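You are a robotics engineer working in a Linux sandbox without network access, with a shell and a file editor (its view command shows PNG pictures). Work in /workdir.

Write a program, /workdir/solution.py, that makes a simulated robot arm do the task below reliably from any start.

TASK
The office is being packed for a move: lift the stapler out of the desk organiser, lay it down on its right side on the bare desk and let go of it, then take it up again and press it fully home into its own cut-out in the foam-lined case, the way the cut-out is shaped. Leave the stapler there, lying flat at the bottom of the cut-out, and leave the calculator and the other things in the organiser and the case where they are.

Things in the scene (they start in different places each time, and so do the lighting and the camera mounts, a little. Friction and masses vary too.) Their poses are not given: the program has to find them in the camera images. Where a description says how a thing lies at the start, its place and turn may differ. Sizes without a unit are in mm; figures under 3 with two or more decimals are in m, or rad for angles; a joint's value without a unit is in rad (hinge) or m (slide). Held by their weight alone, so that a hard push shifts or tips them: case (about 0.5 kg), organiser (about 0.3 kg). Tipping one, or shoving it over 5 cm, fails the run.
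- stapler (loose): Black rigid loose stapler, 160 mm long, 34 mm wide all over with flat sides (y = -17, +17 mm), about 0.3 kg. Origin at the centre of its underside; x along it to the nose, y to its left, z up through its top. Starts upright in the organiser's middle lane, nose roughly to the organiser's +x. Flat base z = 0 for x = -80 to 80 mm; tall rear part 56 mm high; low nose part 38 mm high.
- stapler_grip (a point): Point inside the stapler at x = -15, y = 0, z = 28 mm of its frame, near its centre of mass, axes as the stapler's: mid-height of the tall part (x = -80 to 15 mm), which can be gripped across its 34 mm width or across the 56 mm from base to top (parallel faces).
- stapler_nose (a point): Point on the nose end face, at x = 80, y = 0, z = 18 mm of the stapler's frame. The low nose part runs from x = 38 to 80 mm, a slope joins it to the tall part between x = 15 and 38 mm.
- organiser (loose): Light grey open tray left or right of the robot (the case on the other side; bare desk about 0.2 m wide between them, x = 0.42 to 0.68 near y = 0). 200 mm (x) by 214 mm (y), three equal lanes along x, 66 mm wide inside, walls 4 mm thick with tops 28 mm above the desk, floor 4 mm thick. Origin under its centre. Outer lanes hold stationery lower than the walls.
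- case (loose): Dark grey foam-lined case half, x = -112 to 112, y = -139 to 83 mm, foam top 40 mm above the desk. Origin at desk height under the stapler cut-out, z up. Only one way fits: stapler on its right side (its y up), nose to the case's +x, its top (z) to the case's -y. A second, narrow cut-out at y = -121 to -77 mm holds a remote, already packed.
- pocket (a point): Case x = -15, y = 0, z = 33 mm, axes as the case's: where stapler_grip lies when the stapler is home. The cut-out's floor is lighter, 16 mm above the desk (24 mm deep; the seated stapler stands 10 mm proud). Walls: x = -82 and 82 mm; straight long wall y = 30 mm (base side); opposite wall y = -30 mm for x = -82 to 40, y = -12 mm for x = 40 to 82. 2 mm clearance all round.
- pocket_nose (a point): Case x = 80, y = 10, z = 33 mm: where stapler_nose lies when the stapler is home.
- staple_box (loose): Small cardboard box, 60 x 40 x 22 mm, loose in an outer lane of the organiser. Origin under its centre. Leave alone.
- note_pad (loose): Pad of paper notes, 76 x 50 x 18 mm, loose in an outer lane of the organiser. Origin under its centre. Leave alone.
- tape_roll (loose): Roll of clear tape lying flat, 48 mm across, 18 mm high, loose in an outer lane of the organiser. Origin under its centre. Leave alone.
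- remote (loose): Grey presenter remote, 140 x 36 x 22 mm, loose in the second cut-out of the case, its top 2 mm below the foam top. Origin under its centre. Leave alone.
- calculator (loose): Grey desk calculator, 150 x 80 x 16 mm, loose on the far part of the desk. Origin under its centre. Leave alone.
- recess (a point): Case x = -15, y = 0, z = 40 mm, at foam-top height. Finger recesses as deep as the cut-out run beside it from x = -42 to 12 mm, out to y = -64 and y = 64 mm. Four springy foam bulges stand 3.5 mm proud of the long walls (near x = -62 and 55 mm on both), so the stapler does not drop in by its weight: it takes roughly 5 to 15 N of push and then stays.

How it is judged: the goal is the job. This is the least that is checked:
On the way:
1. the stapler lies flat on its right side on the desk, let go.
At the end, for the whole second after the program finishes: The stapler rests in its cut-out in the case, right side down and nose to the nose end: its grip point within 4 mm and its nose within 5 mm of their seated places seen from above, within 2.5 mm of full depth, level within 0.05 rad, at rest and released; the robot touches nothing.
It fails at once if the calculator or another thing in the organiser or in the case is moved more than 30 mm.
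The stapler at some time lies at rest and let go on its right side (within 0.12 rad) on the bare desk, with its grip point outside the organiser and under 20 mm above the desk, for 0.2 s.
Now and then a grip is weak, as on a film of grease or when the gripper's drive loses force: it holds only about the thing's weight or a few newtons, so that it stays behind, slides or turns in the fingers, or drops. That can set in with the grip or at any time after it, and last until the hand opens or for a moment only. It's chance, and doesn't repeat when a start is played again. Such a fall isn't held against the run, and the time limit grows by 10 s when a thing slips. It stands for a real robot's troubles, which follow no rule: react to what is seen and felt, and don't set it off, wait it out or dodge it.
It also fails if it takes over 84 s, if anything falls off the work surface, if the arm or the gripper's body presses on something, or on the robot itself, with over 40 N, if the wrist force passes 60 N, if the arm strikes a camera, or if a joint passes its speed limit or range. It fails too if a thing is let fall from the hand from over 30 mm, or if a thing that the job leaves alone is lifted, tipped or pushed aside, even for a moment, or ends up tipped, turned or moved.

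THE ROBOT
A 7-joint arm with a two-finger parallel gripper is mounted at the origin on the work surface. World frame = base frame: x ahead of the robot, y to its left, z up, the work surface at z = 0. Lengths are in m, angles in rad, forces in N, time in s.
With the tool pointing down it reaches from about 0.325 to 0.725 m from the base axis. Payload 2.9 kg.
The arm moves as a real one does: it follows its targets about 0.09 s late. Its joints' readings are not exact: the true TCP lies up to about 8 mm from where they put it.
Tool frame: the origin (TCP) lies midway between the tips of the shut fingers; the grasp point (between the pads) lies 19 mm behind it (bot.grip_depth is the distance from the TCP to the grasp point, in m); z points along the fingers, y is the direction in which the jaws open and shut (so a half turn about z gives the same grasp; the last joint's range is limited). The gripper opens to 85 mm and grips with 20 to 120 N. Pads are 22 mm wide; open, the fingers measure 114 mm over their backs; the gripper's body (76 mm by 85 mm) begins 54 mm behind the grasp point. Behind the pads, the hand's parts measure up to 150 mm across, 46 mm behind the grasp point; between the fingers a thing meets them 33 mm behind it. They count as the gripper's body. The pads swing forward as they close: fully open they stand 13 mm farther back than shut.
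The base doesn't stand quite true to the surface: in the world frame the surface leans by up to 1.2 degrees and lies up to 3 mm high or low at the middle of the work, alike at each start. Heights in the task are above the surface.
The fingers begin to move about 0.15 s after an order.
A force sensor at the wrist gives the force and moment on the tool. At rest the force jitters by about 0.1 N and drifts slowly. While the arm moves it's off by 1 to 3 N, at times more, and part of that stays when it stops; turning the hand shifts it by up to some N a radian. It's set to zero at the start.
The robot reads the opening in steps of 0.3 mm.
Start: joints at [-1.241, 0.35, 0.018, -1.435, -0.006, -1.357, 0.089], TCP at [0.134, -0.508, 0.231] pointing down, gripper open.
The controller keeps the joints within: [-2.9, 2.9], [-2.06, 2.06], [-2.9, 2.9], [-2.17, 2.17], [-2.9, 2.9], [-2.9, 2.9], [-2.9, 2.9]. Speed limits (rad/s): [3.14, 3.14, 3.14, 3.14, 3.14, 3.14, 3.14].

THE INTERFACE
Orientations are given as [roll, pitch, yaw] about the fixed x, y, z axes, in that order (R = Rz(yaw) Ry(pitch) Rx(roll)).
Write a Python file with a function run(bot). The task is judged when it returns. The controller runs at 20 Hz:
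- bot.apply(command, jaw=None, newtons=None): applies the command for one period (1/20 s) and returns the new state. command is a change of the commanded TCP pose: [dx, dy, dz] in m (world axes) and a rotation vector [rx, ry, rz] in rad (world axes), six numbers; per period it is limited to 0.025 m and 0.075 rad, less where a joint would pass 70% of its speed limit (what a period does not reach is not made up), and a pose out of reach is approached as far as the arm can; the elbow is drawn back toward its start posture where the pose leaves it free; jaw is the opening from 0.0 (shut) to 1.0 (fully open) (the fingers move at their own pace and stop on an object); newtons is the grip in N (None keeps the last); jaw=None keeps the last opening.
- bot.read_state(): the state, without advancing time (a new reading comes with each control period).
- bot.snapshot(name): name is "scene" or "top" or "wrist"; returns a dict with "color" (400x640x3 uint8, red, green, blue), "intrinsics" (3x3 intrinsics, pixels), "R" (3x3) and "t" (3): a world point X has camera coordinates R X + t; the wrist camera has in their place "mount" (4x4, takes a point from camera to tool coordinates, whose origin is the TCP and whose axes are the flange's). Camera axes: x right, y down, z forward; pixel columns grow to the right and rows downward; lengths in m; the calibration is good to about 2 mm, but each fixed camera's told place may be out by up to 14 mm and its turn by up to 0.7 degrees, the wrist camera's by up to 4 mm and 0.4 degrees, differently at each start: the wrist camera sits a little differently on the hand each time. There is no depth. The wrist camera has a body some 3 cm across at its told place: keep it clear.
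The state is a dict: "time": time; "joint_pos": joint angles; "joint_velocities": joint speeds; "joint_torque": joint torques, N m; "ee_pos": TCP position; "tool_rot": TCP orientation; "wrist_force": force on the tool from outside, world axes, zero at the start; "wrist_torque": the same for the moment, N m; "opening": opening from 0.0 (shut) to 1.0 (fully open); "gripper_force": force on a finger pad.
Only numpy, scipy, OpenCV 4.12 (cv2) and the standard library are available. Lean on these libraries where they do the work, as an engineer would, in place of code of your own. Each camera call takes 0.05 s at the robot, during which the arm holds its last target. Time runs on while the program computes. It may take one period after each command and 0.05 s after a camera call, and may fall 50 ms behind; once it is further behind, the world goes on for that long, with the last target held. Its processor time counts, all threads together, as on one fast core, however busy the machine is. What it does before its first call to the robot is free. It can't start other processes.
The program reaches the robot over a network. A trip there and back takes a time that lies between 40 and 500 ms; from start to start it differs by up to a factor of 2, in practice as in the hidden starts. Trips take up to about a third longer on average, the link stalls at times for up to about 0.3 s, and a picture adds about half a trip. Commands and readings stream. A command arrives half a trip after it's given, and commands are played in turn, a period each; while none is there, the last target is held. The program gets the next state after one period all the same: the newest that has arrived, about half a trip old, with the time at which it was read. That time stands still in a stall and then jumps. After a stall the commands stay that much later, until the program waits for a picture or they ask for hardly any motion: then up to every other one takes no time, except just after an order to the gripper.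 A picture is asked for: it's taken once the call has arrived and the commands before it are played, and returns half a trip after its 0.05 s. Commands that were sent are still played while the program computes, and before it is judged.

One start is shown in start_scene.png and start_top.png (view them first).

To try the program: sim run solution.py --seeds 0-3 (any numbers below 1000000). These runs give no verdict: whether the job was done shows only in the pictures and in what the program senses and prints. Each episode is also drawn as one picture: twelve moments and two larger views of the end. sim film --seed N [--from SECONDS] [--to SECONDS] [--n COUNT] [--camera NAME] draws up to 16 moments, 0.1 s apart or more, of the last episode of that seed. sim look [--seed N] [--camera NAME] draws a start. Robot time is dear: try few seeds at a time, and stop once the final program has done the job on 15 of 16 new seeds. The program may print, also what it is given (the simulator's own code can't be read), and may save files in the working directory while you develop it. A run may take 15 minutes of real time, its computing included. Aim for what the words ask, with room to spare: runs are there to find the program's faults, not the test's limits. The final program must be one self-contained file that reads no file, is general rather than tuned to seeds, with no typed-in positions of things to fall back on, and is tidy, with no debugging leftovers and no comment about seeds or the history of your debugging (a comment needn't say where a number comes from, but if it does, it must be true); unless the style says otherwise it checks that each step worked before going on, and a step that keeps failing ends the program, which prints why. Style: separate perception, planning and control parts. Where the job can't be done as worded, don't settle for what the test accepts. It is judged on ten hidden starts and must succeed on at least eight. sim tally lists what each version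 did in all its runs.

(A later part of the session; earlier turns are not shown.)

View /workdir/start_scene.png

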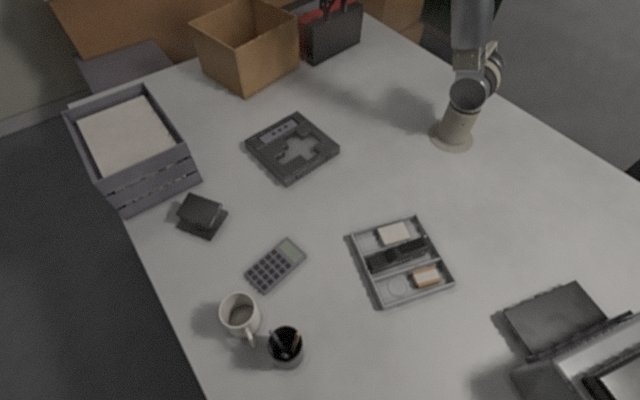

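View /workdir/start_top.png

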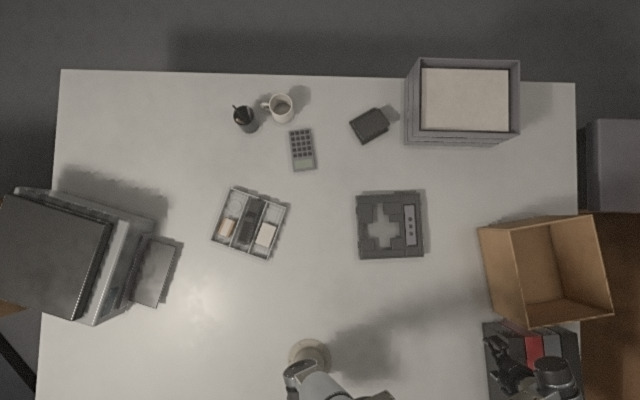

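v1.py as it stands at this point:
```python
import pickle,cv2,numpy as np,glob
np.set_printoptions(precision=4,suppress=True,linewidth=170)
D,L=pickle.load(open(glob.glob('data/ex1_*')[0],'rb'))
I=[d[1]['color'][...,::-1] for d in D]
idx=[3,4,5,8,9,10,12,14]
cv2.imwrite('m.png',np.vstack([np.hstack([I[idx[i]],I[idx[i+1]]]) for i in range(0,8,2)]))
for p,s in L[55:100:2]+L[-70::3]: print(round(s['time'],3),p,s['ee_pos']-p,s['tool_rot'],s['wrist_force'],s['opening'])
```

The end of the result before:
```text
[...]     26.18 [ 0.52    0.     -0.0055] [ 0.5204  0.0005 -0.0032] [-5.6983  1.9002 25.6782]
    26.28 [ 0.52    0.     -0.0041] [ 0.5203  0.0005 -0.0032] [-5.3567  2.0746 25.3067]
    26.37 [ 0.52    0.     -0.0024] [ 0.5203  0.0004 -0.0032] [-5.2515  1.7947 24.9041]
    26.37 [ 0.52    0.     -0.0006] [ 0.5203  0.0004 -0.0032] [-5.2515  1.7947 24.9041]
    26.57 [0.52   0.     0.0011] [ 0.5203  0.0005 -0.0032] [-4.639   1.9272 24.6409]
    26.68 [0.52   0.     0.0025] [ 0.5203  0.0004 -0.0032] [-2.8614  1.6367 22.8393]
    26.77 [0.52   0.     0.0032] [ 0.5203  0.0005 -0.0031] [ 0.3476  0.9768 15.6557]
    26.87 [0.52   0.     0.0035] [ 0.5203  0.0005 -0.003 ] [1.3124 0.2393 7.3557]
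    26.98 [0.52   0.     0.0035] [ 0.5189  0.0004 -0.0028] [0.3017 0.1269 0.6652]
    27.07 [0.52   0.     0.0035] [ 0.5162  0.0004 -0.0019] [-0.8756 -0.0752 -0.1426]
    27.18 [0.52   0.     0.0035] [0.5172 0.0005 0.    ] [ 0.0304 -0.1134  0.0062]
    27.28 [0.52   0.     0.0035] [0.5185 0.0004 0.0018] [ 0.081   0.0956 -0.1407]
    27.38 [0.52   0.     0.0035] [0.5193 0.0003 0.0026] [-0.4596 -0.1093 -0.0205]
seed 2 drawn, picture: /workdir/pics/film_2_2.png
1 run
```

```bash
cd /workdir; cat > v1.py <<'E'
import pickle,cv2,numpy as np,glob
D,L=pickle.load(open(glob.glob('data/ex2_*')[0],'rb'))
g=lambda a:(255*(a/255.)**.65).astype('u1')
I=[g(d[1]['color'][...,::-1]) for d in D]
idx=[2,3,4,5,6,9]
print(D[2][1]['mount'],D[2][1]['intrinsics'])
cv2.imwrite('m.png',np.vstack([np.hstack([I[idx[i]],I[idx[i+1]]]) for i in range(0,6,2)]))
E
python3 v1.py
```

View /workdir/m.png

```text
[[-1.44462069e-04 -9.62773641e-01 -2.70308888e-01  6.94527559e-02]
 [ 9.99999975e-01 -1.85253106e-04  1.25392627e-04 -1.78484383e-03]
 [-1.70800277e-04 -2.70308863e-01  9.62773644e-01 -1.42665208e-01]
 [ 0.00000000e+00  0.00000000e+00  0.00000000e+00  1.00000000e+00]] [[286.10036081   0.         320.62714289]
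 [  0.         286.10036081 198.0372465 ]
 [  0.           0.           1.        ]]
```

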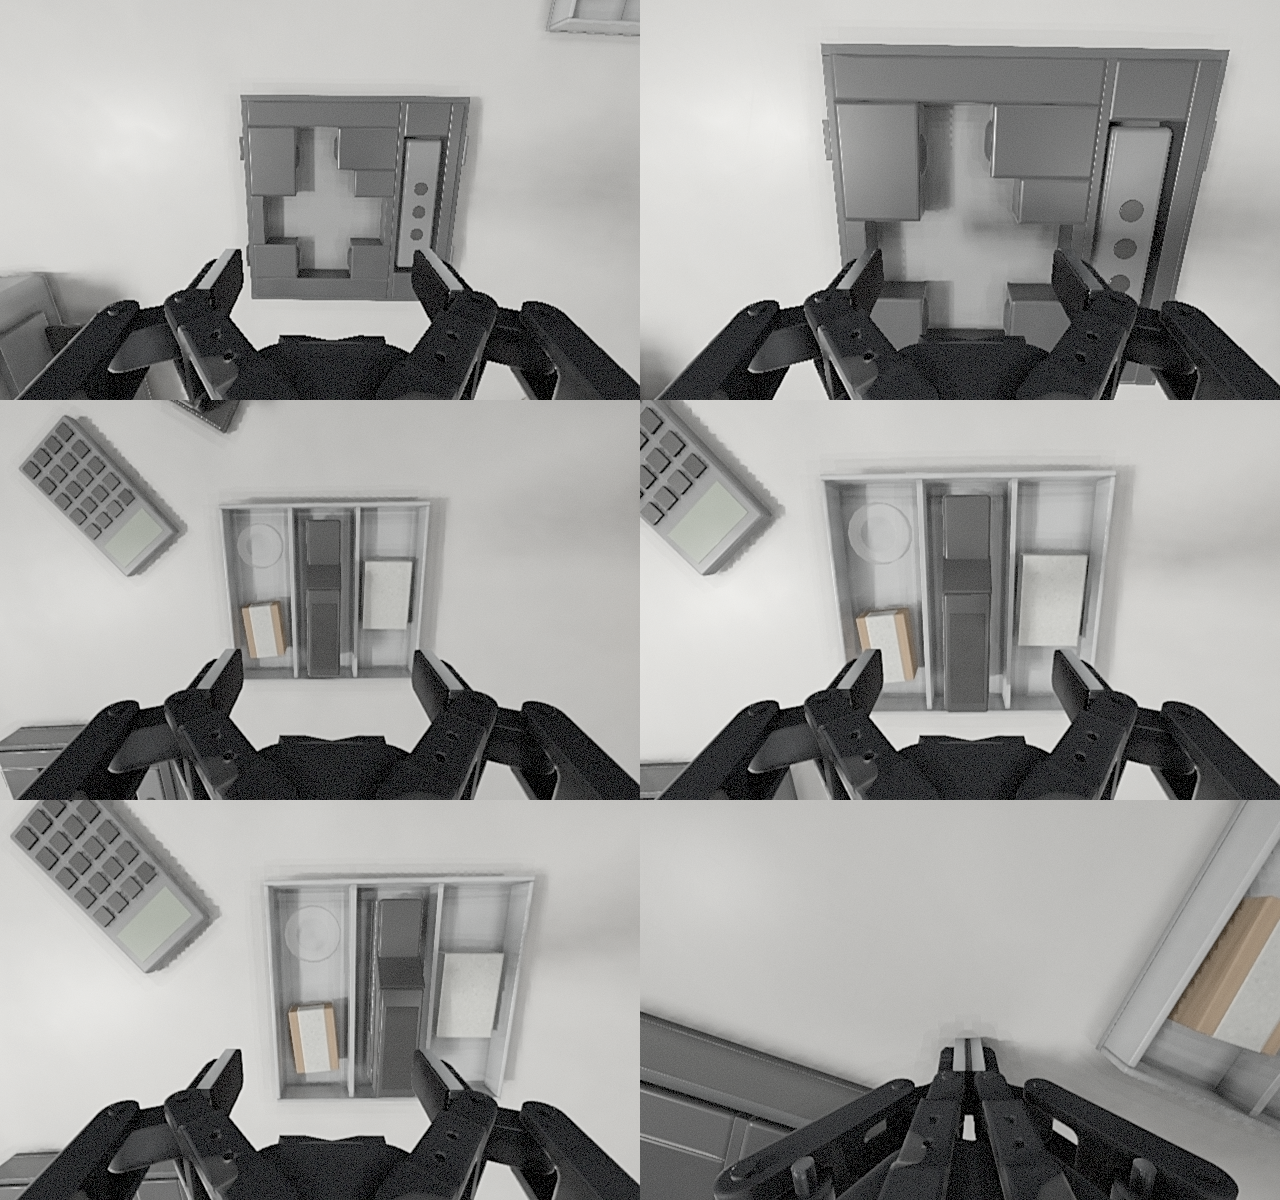

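```bash
cd /workdir; cat > perc.py <<'E'
from dataclasses import dataclass

import cv2
import numpy as np
from scipy.spatial import ConvexHull
from scipy.spatial.transform import Rotation

MM = 1e-3
cv2.setNumThreads(1)

# ---------------------------------------------------------------- geometry


def pose(position=(0, 0, 0), rpy=(0, 0, 0)):
    T = np.eye(4)
    T[:3, :3] = Rotation.from_euler("xyz", rpy).as_matrix()
    T[:3, 3] = position
    return T


def carry(T, points):
    return np.asarray(points, float) @ T[:3, :3].T + T[:3, 3]


inv = np.linalg.inv


def heading(T):
    return np.arctan2(T[1, 0], T[0, 0])


def difference(A, B):
    """Shift and rotation vector, in world axes, that take pose B to pose A."""
    turn = Rotation.from_matrix(A[:3, :3] @ B[:3, :3].T).as_rotvec()
    return np.r_[A[:3, 3] - B[:3, 3], turn]


def moved(T, step):
    """Pose T after a shift and a turn about its own origin, both in world axes."""
    step = np.r_[step, np.zeros(6 - len(step))]
    out = T.copy()
    out[:3, :3] = Rotation.from_rotvec(step[3:]).as_matrix() @ T[:3, :3]
    out[:3, 3] += step[:3]
    return out


def box(x0, x1, y0, y1, z0, z1):
    return np.array([(x, y, z) for x in (x0, x1) for y in (y0, y1) for z in (z0, z1)]) * MM


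class Shape:
    """Points along a thing's edges, and the convex solids that can hide them."""

    def __init__(self, edges, solids, spacing=4 * MM):
        rows = []
        for a, b, face1, face2 in edges:
            length = np.linalg.norm(b - a)
            count = max(int(length / spacing), 2)
            for u in np.linspace(2.5 * MM, length - 2.5 * MM, count):
                rows.append((a + (b - a) * u / length, (b - a) / length, face1, face2))
        self.points, self.along, self.face1, self.face2 = np.array(rows, float).transpose(1, 0, 2)
        self.solids = [np.unique(ConvexHull(s).equations.round(7), axis=0) for s in solids]
        self.corners = np.vstack(solids) if solids else self.points

    def hides(self, eye, points):
        """Which points lie behind a solid, seen from eye (all in the shape's frame)."""
        hidden = np.zeros(len(points), bool)
        for planes in self.solids:
            start = points @ planes[:, :3].T + planes[:, 3] + 0.3 * MM
            rate = (eye - points) @ planes[:, :3].T
            cross = -start / np.where(np.abs(rate) < 1e-9, 1e-9, rate)
            enter = np.where(rate < 0, cross, 0).max(1).clip(0)
            leave = np.where(rate >= 0, cross, 1).min(1).clip(None, 1)
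            hidden |= enter < leave
        return hidden


def prism_edges(outline, low, high, axes=np.eye(3), hole=False):
    """Edges, each with its two faces' normals, of an extruded anticlockwise outline (mm)."""
    outline = np.array(outline, float)
    sides = np.roll(outline, -1, 0) - outline
    normals = np.c_[sides[:, 1], -sides[:, 0], 0 * sides[:, 0]] / np.hypot(*sides.T)[:, None]
    up = np.array([0, 0, 1.0])
    edges = []
    for i, a in enumerate(outline):
        b, normal = a + sides[i], -normals[i] if hole else normals[i]
        edges.append((np.r_[a, high] * MM, np.r_[b, high] * MM, normal, up))
        if not hole:
            edges.append((np.r_[a, low] * MM, np.r_[b, low] * MM, normal, -up))
            edges.append((np.r_[a, low] * MM, np.r_[a, high] * MM, normal, normals[i - 1]))
    return [tuple(axes @ v for v in edge) for edge in edges]


def stapler_shape():
    profile = [(-80, 0), (80, 0), (80, 38), (38, 38), (15, 56), (-80, 56)]
    axes = np.array([[1, 0, 0], [0, 0, -1], [0, 1, 0.0]])
    tall = np.vstack([box(-80, 15, -17, 17, 0, 56), box(-80, 38, -17, 17, 0, 38)])
    return Shape(prism_edges(profile, -17, 17, axes), [tall, box(-80, 80, -17, 17, 0, 38)], 3 * MM)


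def case_shape():
    rim = [(-112, -139), (112, -139), (112, 83), (-112, 83)]
    cut_out = [(-82, -30), (-42, -30), (-42, -64), (12, -64), (12, -30), (40, -30), (40, -12),
               (82, -12), (82, 30), (12, 30), (12, 64), (-42, 64), (-42, 30), (-82, 30)]
    edges = prism_edges(rim, 0, 40) + prism_edges(cut_out, 16, 40, hole=True)
    return Shape(edges, [box(-112, 112, -139, 83, 0, 40)])


STAPLER, CASE = stapler_shape(), case_shape()

# -------------------------------------------------------------- perception


class View:
    """A grey picture with its camera model; eye is the camera's pose in the world."""

    def __init__(self, color, K, eye):
        self.grey = cv2.cvtColor(color, cv2.COLOR_RGB2GRAY).astype(np.float32)
        self.smooth = np.sqrt(cv2.GaussianBlur(self.grey, (0, 0), 0.7) + 10)
        self.K, self.eye = np.array(K), eye
        self.free = np.zeros(self.grey.shape, np.uint8)
        self.free[4:-4, 4:-4] = 1

    def project(self, points):
        q = carry(inv(self.eye), points) @ self.K.T
        return q[:, :2] / np.maximum(q[:, 2:], 1e-3)

    def block(self, corners):
        """Ignore the part of the picture that a convex solid covers."""
        hull = cv2.convexHull(self.project(corners).clip(-5000, 5000).astype(np.int32))
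        cv2.fillConvexPoly(self.free, hull, 0)

    def is_free(self, pixels):
        u, v = np.rint(pixels).astype(int).T
        return self.free[v.clip(0, self.free.shape[0] - 1), u.clip(0, self.free.shape[1] - 1)] > 0


@dataclass
class Fit:
    pose: np.ndarray
    support: float
    count: int


def find_edges(view, shape, T, reach, dark=True):
    """Pair the shape's visible edge points with brightness steps up to reach pixels away."""
    eye = carry(inv(T), view.eye[:3, 3])
    sight = eye - shape.points
    sight /= np.linalg.norm(sight, axis=1)[:, None]
    facing = np.c_[(shape.face1 * sight).sum(1), (shape.face2 * sight).sum(1)]
    world = carry(T, shape.points)
    pixels = view.project(world)
    keep = np.flatnonzero((facing.max(1) > 0.1) & view.is_free(pixels))
    keep = keep[~shape.hides(eye, shape.points[keep])]
    world, pixels = world[keep], pixels[keep]
    along = view.project(world + shape.along[keep] @ T[:3, :3].T * MM) - pixels
    along /= np.linalg.norm(along, axis=1)[:, None] + 1e-9
    normal = np.c_[along[:, 1], -along[:, 0]]
    outward = view.project(world + (shape.face1 + shape.face2)[keep] @ T[:3, :3].T * MM) - pixels
    normal *= np.where((normal * outward).sum(1) < 0, -1, 1)[:, None]
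    outline = facing[keep].min(1) < 0.02
    if len(keep) == 0:
        return world, pixels, normal, np.zeros(0), outline

    offsets = np.arange(-reach - 1, reach + 1.1, 0.5)
    grid = pixels[:, None] + normal[:, None] * offsets[:, None]
    profile = sum(cv2.remap(view.smooth, (grid + along[:, None] * s).astype(np.float32), None,
                            cv2.INTER_LINEAR, borderMode=cv2.BORDER_REPLICATE)
                  for s in (-2, -1, 0, 1, 2)) / 5
    slope, offsets = profile[:, 2:] - profile[:, :-2], offsets[1:-1]
    slope = np.where(outline[:, None] & dark, slope, np.abs(slope))
    left, mid, right = slope[:, :-2], slope[:, 1:-1], slope[:, 2:]
    peaks = np.where((mid >= left) & (mid > right) & (mid > 0.1), mid, 0)
    best = (peaks * np.exp(-0.5 * (offsets[1:-1] / reach) ** 2)).argmax(1)
    at = np.arange(len(keep)), best
    shift = 0.25 * (left[at] - right[at]) / np.minimum(left[at] - 2 * mid[at] + right[at], -1e-6)
    found = pixels + normal * (offsets[1:-1][best] + shift.clip(-0.5, 0.5))[:, None]
    weight = np.minimum(peaks[at] / 0.4, 1) * np.where(outline, 1, 0.25)
    return world, found, normal, weight, outline


def fit_shape(views, shape, guess, spread, reaches=(8, 6, 4, 3, 2, 2), dark=True):
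    """Refine a pose on picture edges; spread is the guess's uncertainty (m and rad, world axes)."""
    T, spread = guess, np.array(spread)
    for reach in reaches:
        pairs = [(view, *find_edges(view, shape, T, reach, dark)) for view in views]
        start = T
        weight = np.concatenate([p[4] for p in pairs])
        outline = np.concatenate([p[5] for p in pairs])

        def misses(candidate):
            change = candidate @ inv(start)
            return np.concatenate([((view.project(carry(change, world)) - found) * normal).sum(1)
                                   for view, world, found, normal, _, _ in pairs])

        miss = misses(T)
        J = np.array([misses(moved(T, e * 1e-5)) - miss for e in np.eye(6)]).T / 1e-5
        step, off = np.zeros(6), difference(T, guess)
        for scale in (reach, reach / 2, reach / 4, reach / 4):
            w = 0.3 * weight / (1 + ((miss + J @ step) / scale) ** 2)
            step = -np.linalg.solve(J.T @ (J * w[:, None]) + np.diag(spread ** -2.0),
                                    J.T @ (w * miss) + off / spread ** 2)
        T = moved(T, step)
    good = (np.abs(miss + J @ step) < 1.2) & (weight > 0) & outline
    return Fit(T, good.sum() / max(outline.sum(), 1), int(good.sum()))


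def finger_tip(gap):
    """Tool z (mm) of the finger tips when they are gap mm apart."""
    return np.sqrt(57.0 ** 2 - (gap / 2 - 5.5) ** 2) - 56.7


def hand_solids(gap):
    """Convex solids, in the tool frame, that enclose the hand at a gap in mm."""
    half, tip = gap / 2, finger_tip(gap)
    finger = box(-14, 14, half - 1.5, half + 16, tip - 40, tip + 2)
    links = np.vstack([box(-20, 20, half - 3, half + 33, tip - 45, tip - 33),
                       box(-20, 20, 5, 75, -105, -85)])
    return [s * (1, side, 1) for s in (finger, links) for side in (1, -1)] + [box(-38, 38, -43, 43, -115, -72)]
E
cat > t1.py <<'E'
from perc import *
import pickle,glob,time
np.set_printoptions(precision=1,suppress=True,linewidth=170)
def mk(d,mount=None):
    n,im,s=d;tool=pose(s['ee_pos'],s['tool_rot'])
    v=View(im['color'],im['intrinsics'],tool@(im['mount'] if mount is None else mount))
    for c in hand_solids(s['opening']*85): v.block(carry(tool,c))
    return v
def show(T): return np.r_[T[:3,3]*1e3,np.degrees(Rotation.from_matrix(T[:3,:3]).as_euler('xyz'))]
def draw(v,items,k=2):
    I=cv2.cvtColor((255*(v.grey/255)**.65).astype('u1'),cv2.COLOR_GRAY2BGR);I[v.free==0,0]+=50
    I=cv2.resize(I,None,fx=k,fy=k,interpolation=cv2.INTER_CUBIC)
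    for sh,T in items:
        w,f,n,wt,o=find_edges(v,sh,T,2)
        for p,q,a,oo in zip(v.project(w),f,wt,o):
            cv2.circle(I,tuple(np.rint(((p+.5)*k-.5)*16).astype(int)),14,((0,255,0) if oo else (0,255,255)) if a>0 and np.linalg.norm(p-q)<1.2 else (0,0,255),-1,cv2.LINE_AA,4)
    return I
if __name__=='__main__':
  D,L=pickle.load(open(glob.glob('data/ex2_*')[0],'rb'))
  out=[]
  T=pose((.45,.2,0),(0,0,-.349))
  for i in(2,3):
    v=mk(D[i]);t=time.time();f=fit_shape([v],CASE,T,[.02,.02,.01,.02,.02,.1],(14,10,8,6,4,3,2,2));T=f.pose;print(show(T),f.support,f.count,time.time()-t);out.append(draw(v,[(CASE,T)])[:700,300:1250])
  T=pose((.585,-.2106,0.004),(0,0,-.419))
  for i in(4,5,6):
    v=mk(D[i]);f=fit_shape([v],STAPLER,T,[.02,.02,.01,.02,.02,.1],(14,10,8,6,4,3,2,2));T=f.pose;print(show(T),f.support,f.count);out.append(draw(v,[(STAPLER,T)],3)[200:1000,700:1333] if i<6 else draw(v,[(STAPLER,T)],3)[200:1000,850:1484])
  cv2.imwrite('m.png',np.vstack([np.hstack(out[:2]),np.hstack(out[2:])]))
E
python3 t1.py
```

View /workdir/m.png

```text
[440.8 201.4  -6.7   0.1   0.7 -20.3] 0.7483870967741936 116 0.014467239379882812
[440.3 199.3  -5.9   0.2   0.9 -20.8] 0.6834532374100719 95 0.012784242630004883
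[ 587.2 -206.1   53.5   -0.1   -0.1  -24.3] 0.6419753086419753 52
[ 581.2 -205.    51.9    0.2   -0.2  -22.1] 0.7692307692307693 50
[ 574.1 -207.2   25.3   -1.    -0.   -22.9] 0.8172043010752689 76
```

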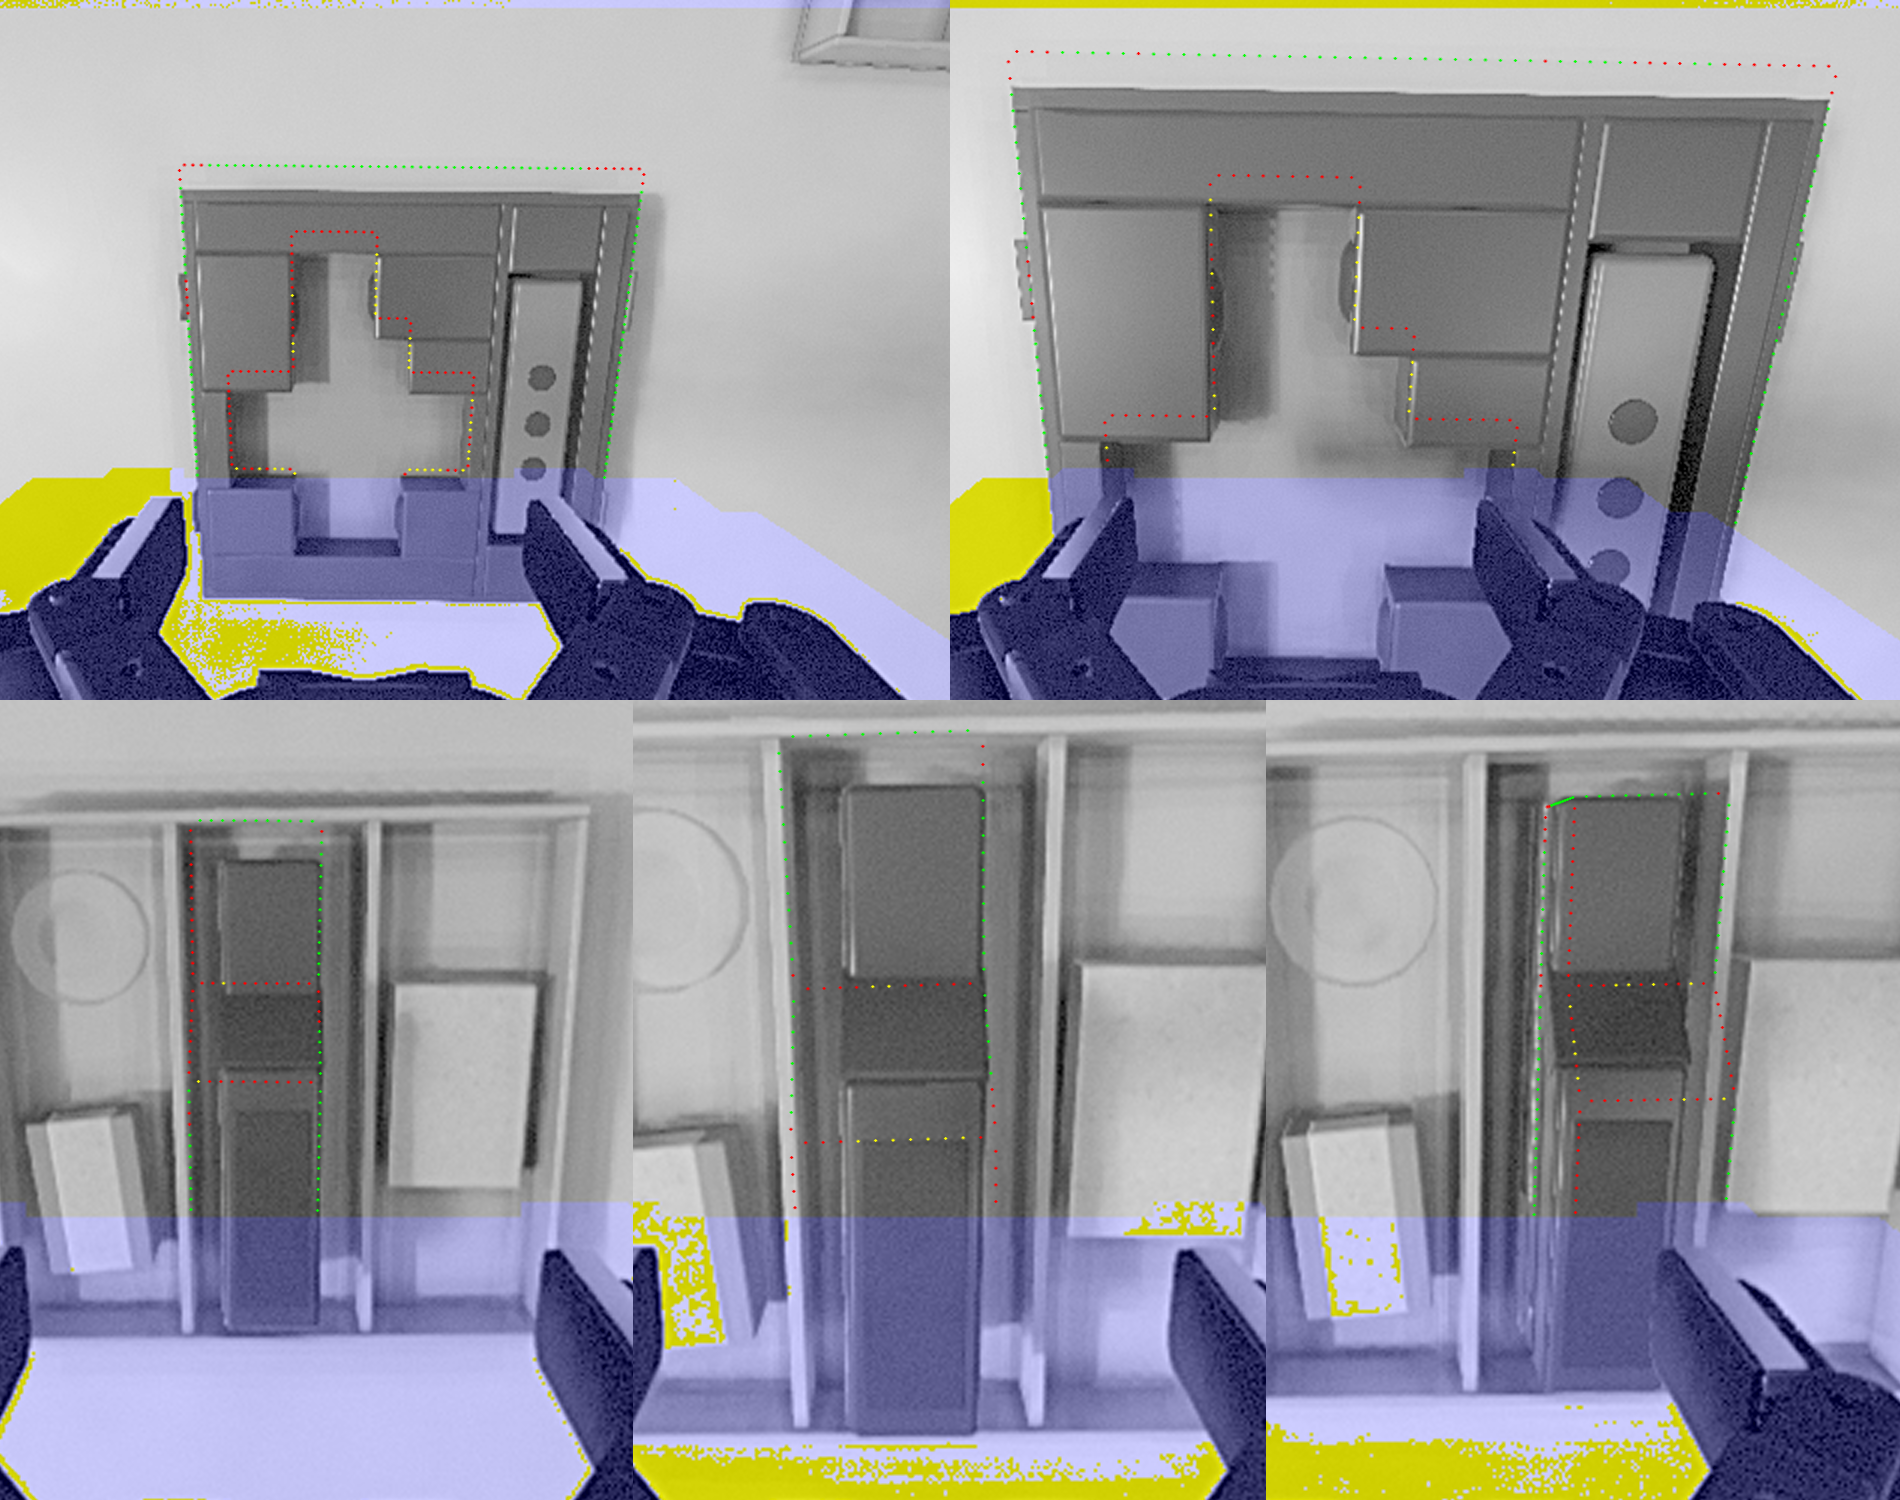

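```bash
cd /workdir; python3 - <<'E'
s=open('perc.py').read()
a=s.index('def find_edges');b=s.index('def finger_tip')
new='''@dataclass
class Edges:
    """A shape's visible edge points in one view."""
    world: np.ndarray
    pixels: np.ndarray
    normal: np.ndarray
    sign: np.ndarray     # expected brightness step along the normal; 0 if unknown
    weight: np.ndarray


def visible_edges(view, shape, T, contrast):
    eye = carry(inv(T), view.eye[:3, 3])
    sight = eye - shape.points
    sight /= np.linalg.norm(sight, axis=1)[:, None]
    facing = np.c_[(shape.face1 * sight).sum(1), (shape.face2 * sight).sum(1)]
    keep = np.flatnonzero((facing.max(1) > 0.1) & view.is_free(view.project(carry(T, shape.points))))
    keep = keep[~shape.hides(eye, shape.points[keep])]
    points, facing = shape.points[keep], facing[keep]
    pixels = view.project(carry(T, points))
    along = view.project(carry(T, points + shape.along[keep] * MM)) - pixels
    normal = np.c_[along[:, 1], -along[:, 0]] / (np.linalg.norm(along, axis=1)[:, None] + 1e-9)
    first = (facing[:, 0] > facing[:, 1])[:, None]
    front = np.where(first, shape.face1[keep], shape.face2[keep])
    other = np.where(first, shape.face2[keep], shape.face1[keep])
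    away = other - front * (front * other).sum(1)[:, None]
    outward = view.project(carry(T, points + away * MM)) - pixels
    normal *= np.where((normal * outward).sum(1) < 0, -1, 1)[:, None]
    outline = (facing.min(1) < 0.02) | (contrast < 0)
    return Edges(carry(T, points), pixels, normal, outline * contrast, np.where(outline, 1, 0.4))


def strength(view, edges, pixels):
    """How well the picture's gradients at these pixels agree with the edges, from 0 to 1."""
    g = cv2.remap(view.gradient, pixels.astype(np.float32), None, cv2.INTER_LINEAR)
    across = g[..., 0] * edges.normal[:, 0] + g[..., 1] * edges.normal[:, 1]
    across = np.where(edges.sign == 0, np.abs(across), across * edges.sign).clip(0)
    return across / (across + 0.15) @ edges.weight / max(edges.weight.sum(), 10)


def match_edges(view, edges, reach):
    """The pixels of the brightness steps next to the edges, and their weights."""
    offsets = np.arange(-reach - 1, reach + 1.1, 0.5)
    along = np.c_[-edges.normal[:, 1], edges.normal[:, 0]]
    grid = edges.pixels[:, None] + edges.normal[:, None] * offsets[:, None]
    profile = sum(cv2.remap(view.smooth, (grid + along[:, None] * s).astype(np.float32), None,
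                            cv2.INTER_LINEAR, borderMode=cv2.BORDER_REPLICATE)
                  for s in (-2, -1, 0, 1, 2)) / 5
    slope, offsets, sign = profile[:, 2:] - profile[:, :-2], offsets[2:-2], edges.sign[:, None]
    slope = np.where(sign == 0, np.abs(slope), slope * sign)
    left, mid, right = slope[:, :-2], slope[:, 1:-1], slope[:, 2:]
    peaks = np.where((mid >= left) & (mid > right) & (mid > 0.1), mid, 0)
    best = (peaks * np.exp(-0.5 * (offsets / reach) ** 2)).argmax(1)
    at = np.arange(len(best)), best
    shift = 0.25 * (left[at] - right[at]) / np.minimum(left[at] - 2 * mid[at] + right[at], -1e-6)
    found = edges.pixels + edges.normal * (offsets[best] + shift.clip(-0.5, 0.5))[:, None]
    return found, np.minimum(peaks[at] / 0.4, 1) * edges.weight


def refine(view, shape, start, prior, spread, contrast, reaches=(4, 3, 2, 2)):
    """Robust least-squares fit to the nearest edges, held to the prior pose within spread."""
    T, spread = start, np.array(spread)
    for reach in reaches:
        edges = visible_edges(view, shape, T, contrast)
        if len(edges.pixels) < 10:
            return Fit(T, 0, 0)
        found, weight = match_edges(view, edges, reach)
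        points = carry(inv(T), edges.world)
        tried = [T] + [moved(T, e * 1e-5) for e in np.eye(6)]
        misses = np.array([((view.project(carry(t, points)) - found) * edges.normal).sum(1) for t in tried])
        miss, J = misses[0], (misses[1:] - misses[0]).T / 1e-5
        step, off = np.zeros(6), difference(T, prior)
        for scale in (reach, reach / 2, reach / 3, reach / 3):
            w = 0.3 * weight / (1 + ((miss + J @ step) / scale) ** 2)
            step = -np.linalg.solve(J.T @ (J * w[:, None]) + np.diag(spread ** -2.0),
                                    J.T @ (w * miss) + off / spread ** 2)
        T = moved(T, step)
    good = (np.abs(miss + J @ step) < 1.2) & (weight > 0)
    score = strength(view, edges, view.project(carry(T, points))[None])[0]
    return Fit(T, score, good @ edges.weight / edges.weight.sum())


def locate(view, shape, guess, shift, turn, spread, contrast=1):
    """Search shifts and headings about a guess, then refine the best; contrast 1 is a dark thing."""
    pitch = max(1.6 * np.linalg.norm(view.eye[:3, 3] - guess[:3, 3]) / view.K[0, 0], shift / 15)
    line = np.arange(-round(shift / pitch), round(shift / pitch) + 1) * pitch
    shifts = np.array(np.meshgrid(line, line)).reshape(2, -1).T
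    turns = int(turn * 0.08 / pitch + 0.5)
    heights = (-spread[2], 0, spread[2]) if spread[2] > 3 * MM else (0,)
    candidates = []
    for dz in heights:
        for yaw in np.linspace(-turn, turn, 2 * turns + 1) if turns else (0,):
            T = moved(guess, [0, 0, dz, 0, 0, yaw])
            edges = visible_edges(view, shape, T, contrast)
            if len(edges.pixels) < 10:
                continue
            flow = np.array([view.project(edges.world + e * MM) - edges.pixels for e in np.eye(3)[:2]]) / MM
            scores = strength(view, edges, edges.pixels + np.tensordot(shifts, flow, 1))
            candidates.append((scores.max(), moved(T, shifts[scores.argmax()])))
    candidates.sort(key=lambda c: -c[0])
    fits = [refine(view, shape, T, guess, spread, contrast) for _, T in candidates[:3]]
    return max(fits, key=lambda f: f.score, default=Fit(guess, 0, 0))


'''
s=s[:a]+new+s[b:]
s=s.replace("    support: float\n    count: int","    score: float      # mean edge strength along the fitted shape\n    support: float    # share of its edge points that have a picture edge on them")
s=s.replace("        self.K, self.eye","        soft = cv2.GaussianBlur(self.smooth, (0, 0), 0.7)\n        self.gradient = np.dstack(np.gradient(soft)[::-1])\n        self.K, self.eye")
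s=s.replace("box(-20, 20, half - 3","box(-16, 16, half - 3").replace("box(-20, 20, 5, 75","box(-22, 22, 5, 75").replace("box(-38, 38, -43, 43, -115, -72)","box(-22, 22, -43, 43, -115, -80)")
s=s.replace('''STAPLER, CASE = stapler_shape(), case_shape()''','''def organiser_shape():
    lanes = [[(-96, y - 33), (96, y - 33), (96, y + 33), (-96, y + 33)] for y in (-70, 0, 70)]
    edges = [edge for lane in lanes for edge in prism_edges(lane, 4, 28, hole=True)]
    return Shape(edges, [box(-100, 100, -107, 107, 0, 28)], 7 * MM)


STAPLER, CASE, ORGANISER = stapler_shape(), case_shape(), organiser_shape()''')
open('perc.py','w').write(s)
s=open('t1.py').read()
s=s[:s.index('def draw')]+'''def draw(v,items,k=2):
    I=cv2.cvtColor((255*(v.grey/255)**.65).astype('u1'),cv2.COLOR_GRAY2BGR);I[v.free==0,1:]=I[v.free==0,1:]*.8
    I=cv2.resize(I,None,fx=k,fy=k,interpolation=cv2.INTER_CUBIC)
    for sh,T,c in items:
        e=visible_edges(v,sh,T,c)
        if len(e.pixels)<2: continue
        f,wt=match_edges(v,e,2)
        for p,q,a,oo in zip(e.pixels,f,wt,e.weight==1):
            cv2.circle(I,tuple(np.rint(((p+.5)*k-.5)*16).astype(int)),14,((0,255,0) if oo else (0,255,255)) if a>0 and np.linalg.norm(p-q)<1.2 else (0,0,255),-1,cv2.LINE_AA,4)
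    return I
if __name__=='__main__':
  D,L=pickle.load(open(glob.glob('data/ex2_*')[0],'rb'))
  out=[]
  T=pose((.45,.2,0),(0,0,-.349))
  for i in(2,3):
    v=mk(D[i]);t=time.time();f=locate(v,CASE,T,.03,.07,[.02,.02,.008,.02,.02,.1]);T=f.pose;print(show(T),f.score,f.support,time.time()-t);out.append(draw(v,[(CASE,T,1)])[:700,300:1250])
  O=pose((.585,-.2106,0.004),(0,0,-.419))
  for i in(4,5,6):
    v=mk(D[i]);t=time.time();f=locate(v,ORGANISER,O,.03,.07,[.02,.02,.008,.02,.02,.1],-1);O=f.pose;print('org',show(O),f.score,f.support,time.time()-t)
    f=locate(v,STAPLER,O@pose((0,0,.004)),.018,.15,[.02,.02,.001,.005,.005,.1]);T=f.pose;print(show(T),show(inv(O)@T),f.score,f.support,time.time()-t);I=draw(v,[(STAPLER,T,1),(ORGANISER,O,-1)],3);out.append(I[200:1000,700:1333] if i<6 else I[200:1000,850:1484])
  cv2.imwrite('m.png',np.vstack([np.hstack(out[:2]),np.hstack(out[2:])]))
'''
open('t1.py','w').write(s)
E
python3 t1.py
```

View /workdir/m.png

```text
[430.6 205.3  -6.8  -0.2   0.5 -20.4] 0.7642325852848408 0.8345266507557678 0.2655954360961914
[432.4 202.2  -5.8   0.2   0.8 -20.7] 0.738543791216719 0.8551637279596978 0.10434341430664062
org [ 572.5 -206.5   -4.6   -0.2    0.5  -23.2] 0.8404736338034133 0.9695431472081218 0.08406448364257812
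[ 579.7 -196.1   -0.4   -0.2    0.5  -22.7] [ 2.5 12.4  4.3  0.  -0.   0.5] 0.5170231943342128 0.600864553314121 0.11740374565124512
org [ 572.3 -207.3   -4.8   -0.3    0.7  -23.2] 0.8090890528392641 0.9385474860335196 0.07962584495544434
[ 575.8 -207.4   -1.5   -0.3    0.7  -24.1] [ 3.3  1.4  3.3  0.   0.  -0.9] 0.5102451372858453 0.6661367249602547 0.1246039867401123
org [ 572.3 -206.1   -4.8   -1.     1.2  -23.1] 0.8301083048692562 0.8715083798882681 0.08311057090759277
[ 576.4 -204.3   -0.5   -1.     1.1  -31.3] [ 3.   3.1  4.4  0.2  0.1 -8.2] 0.539660377121801 0.47688564476885636 0.13500761985778809
```

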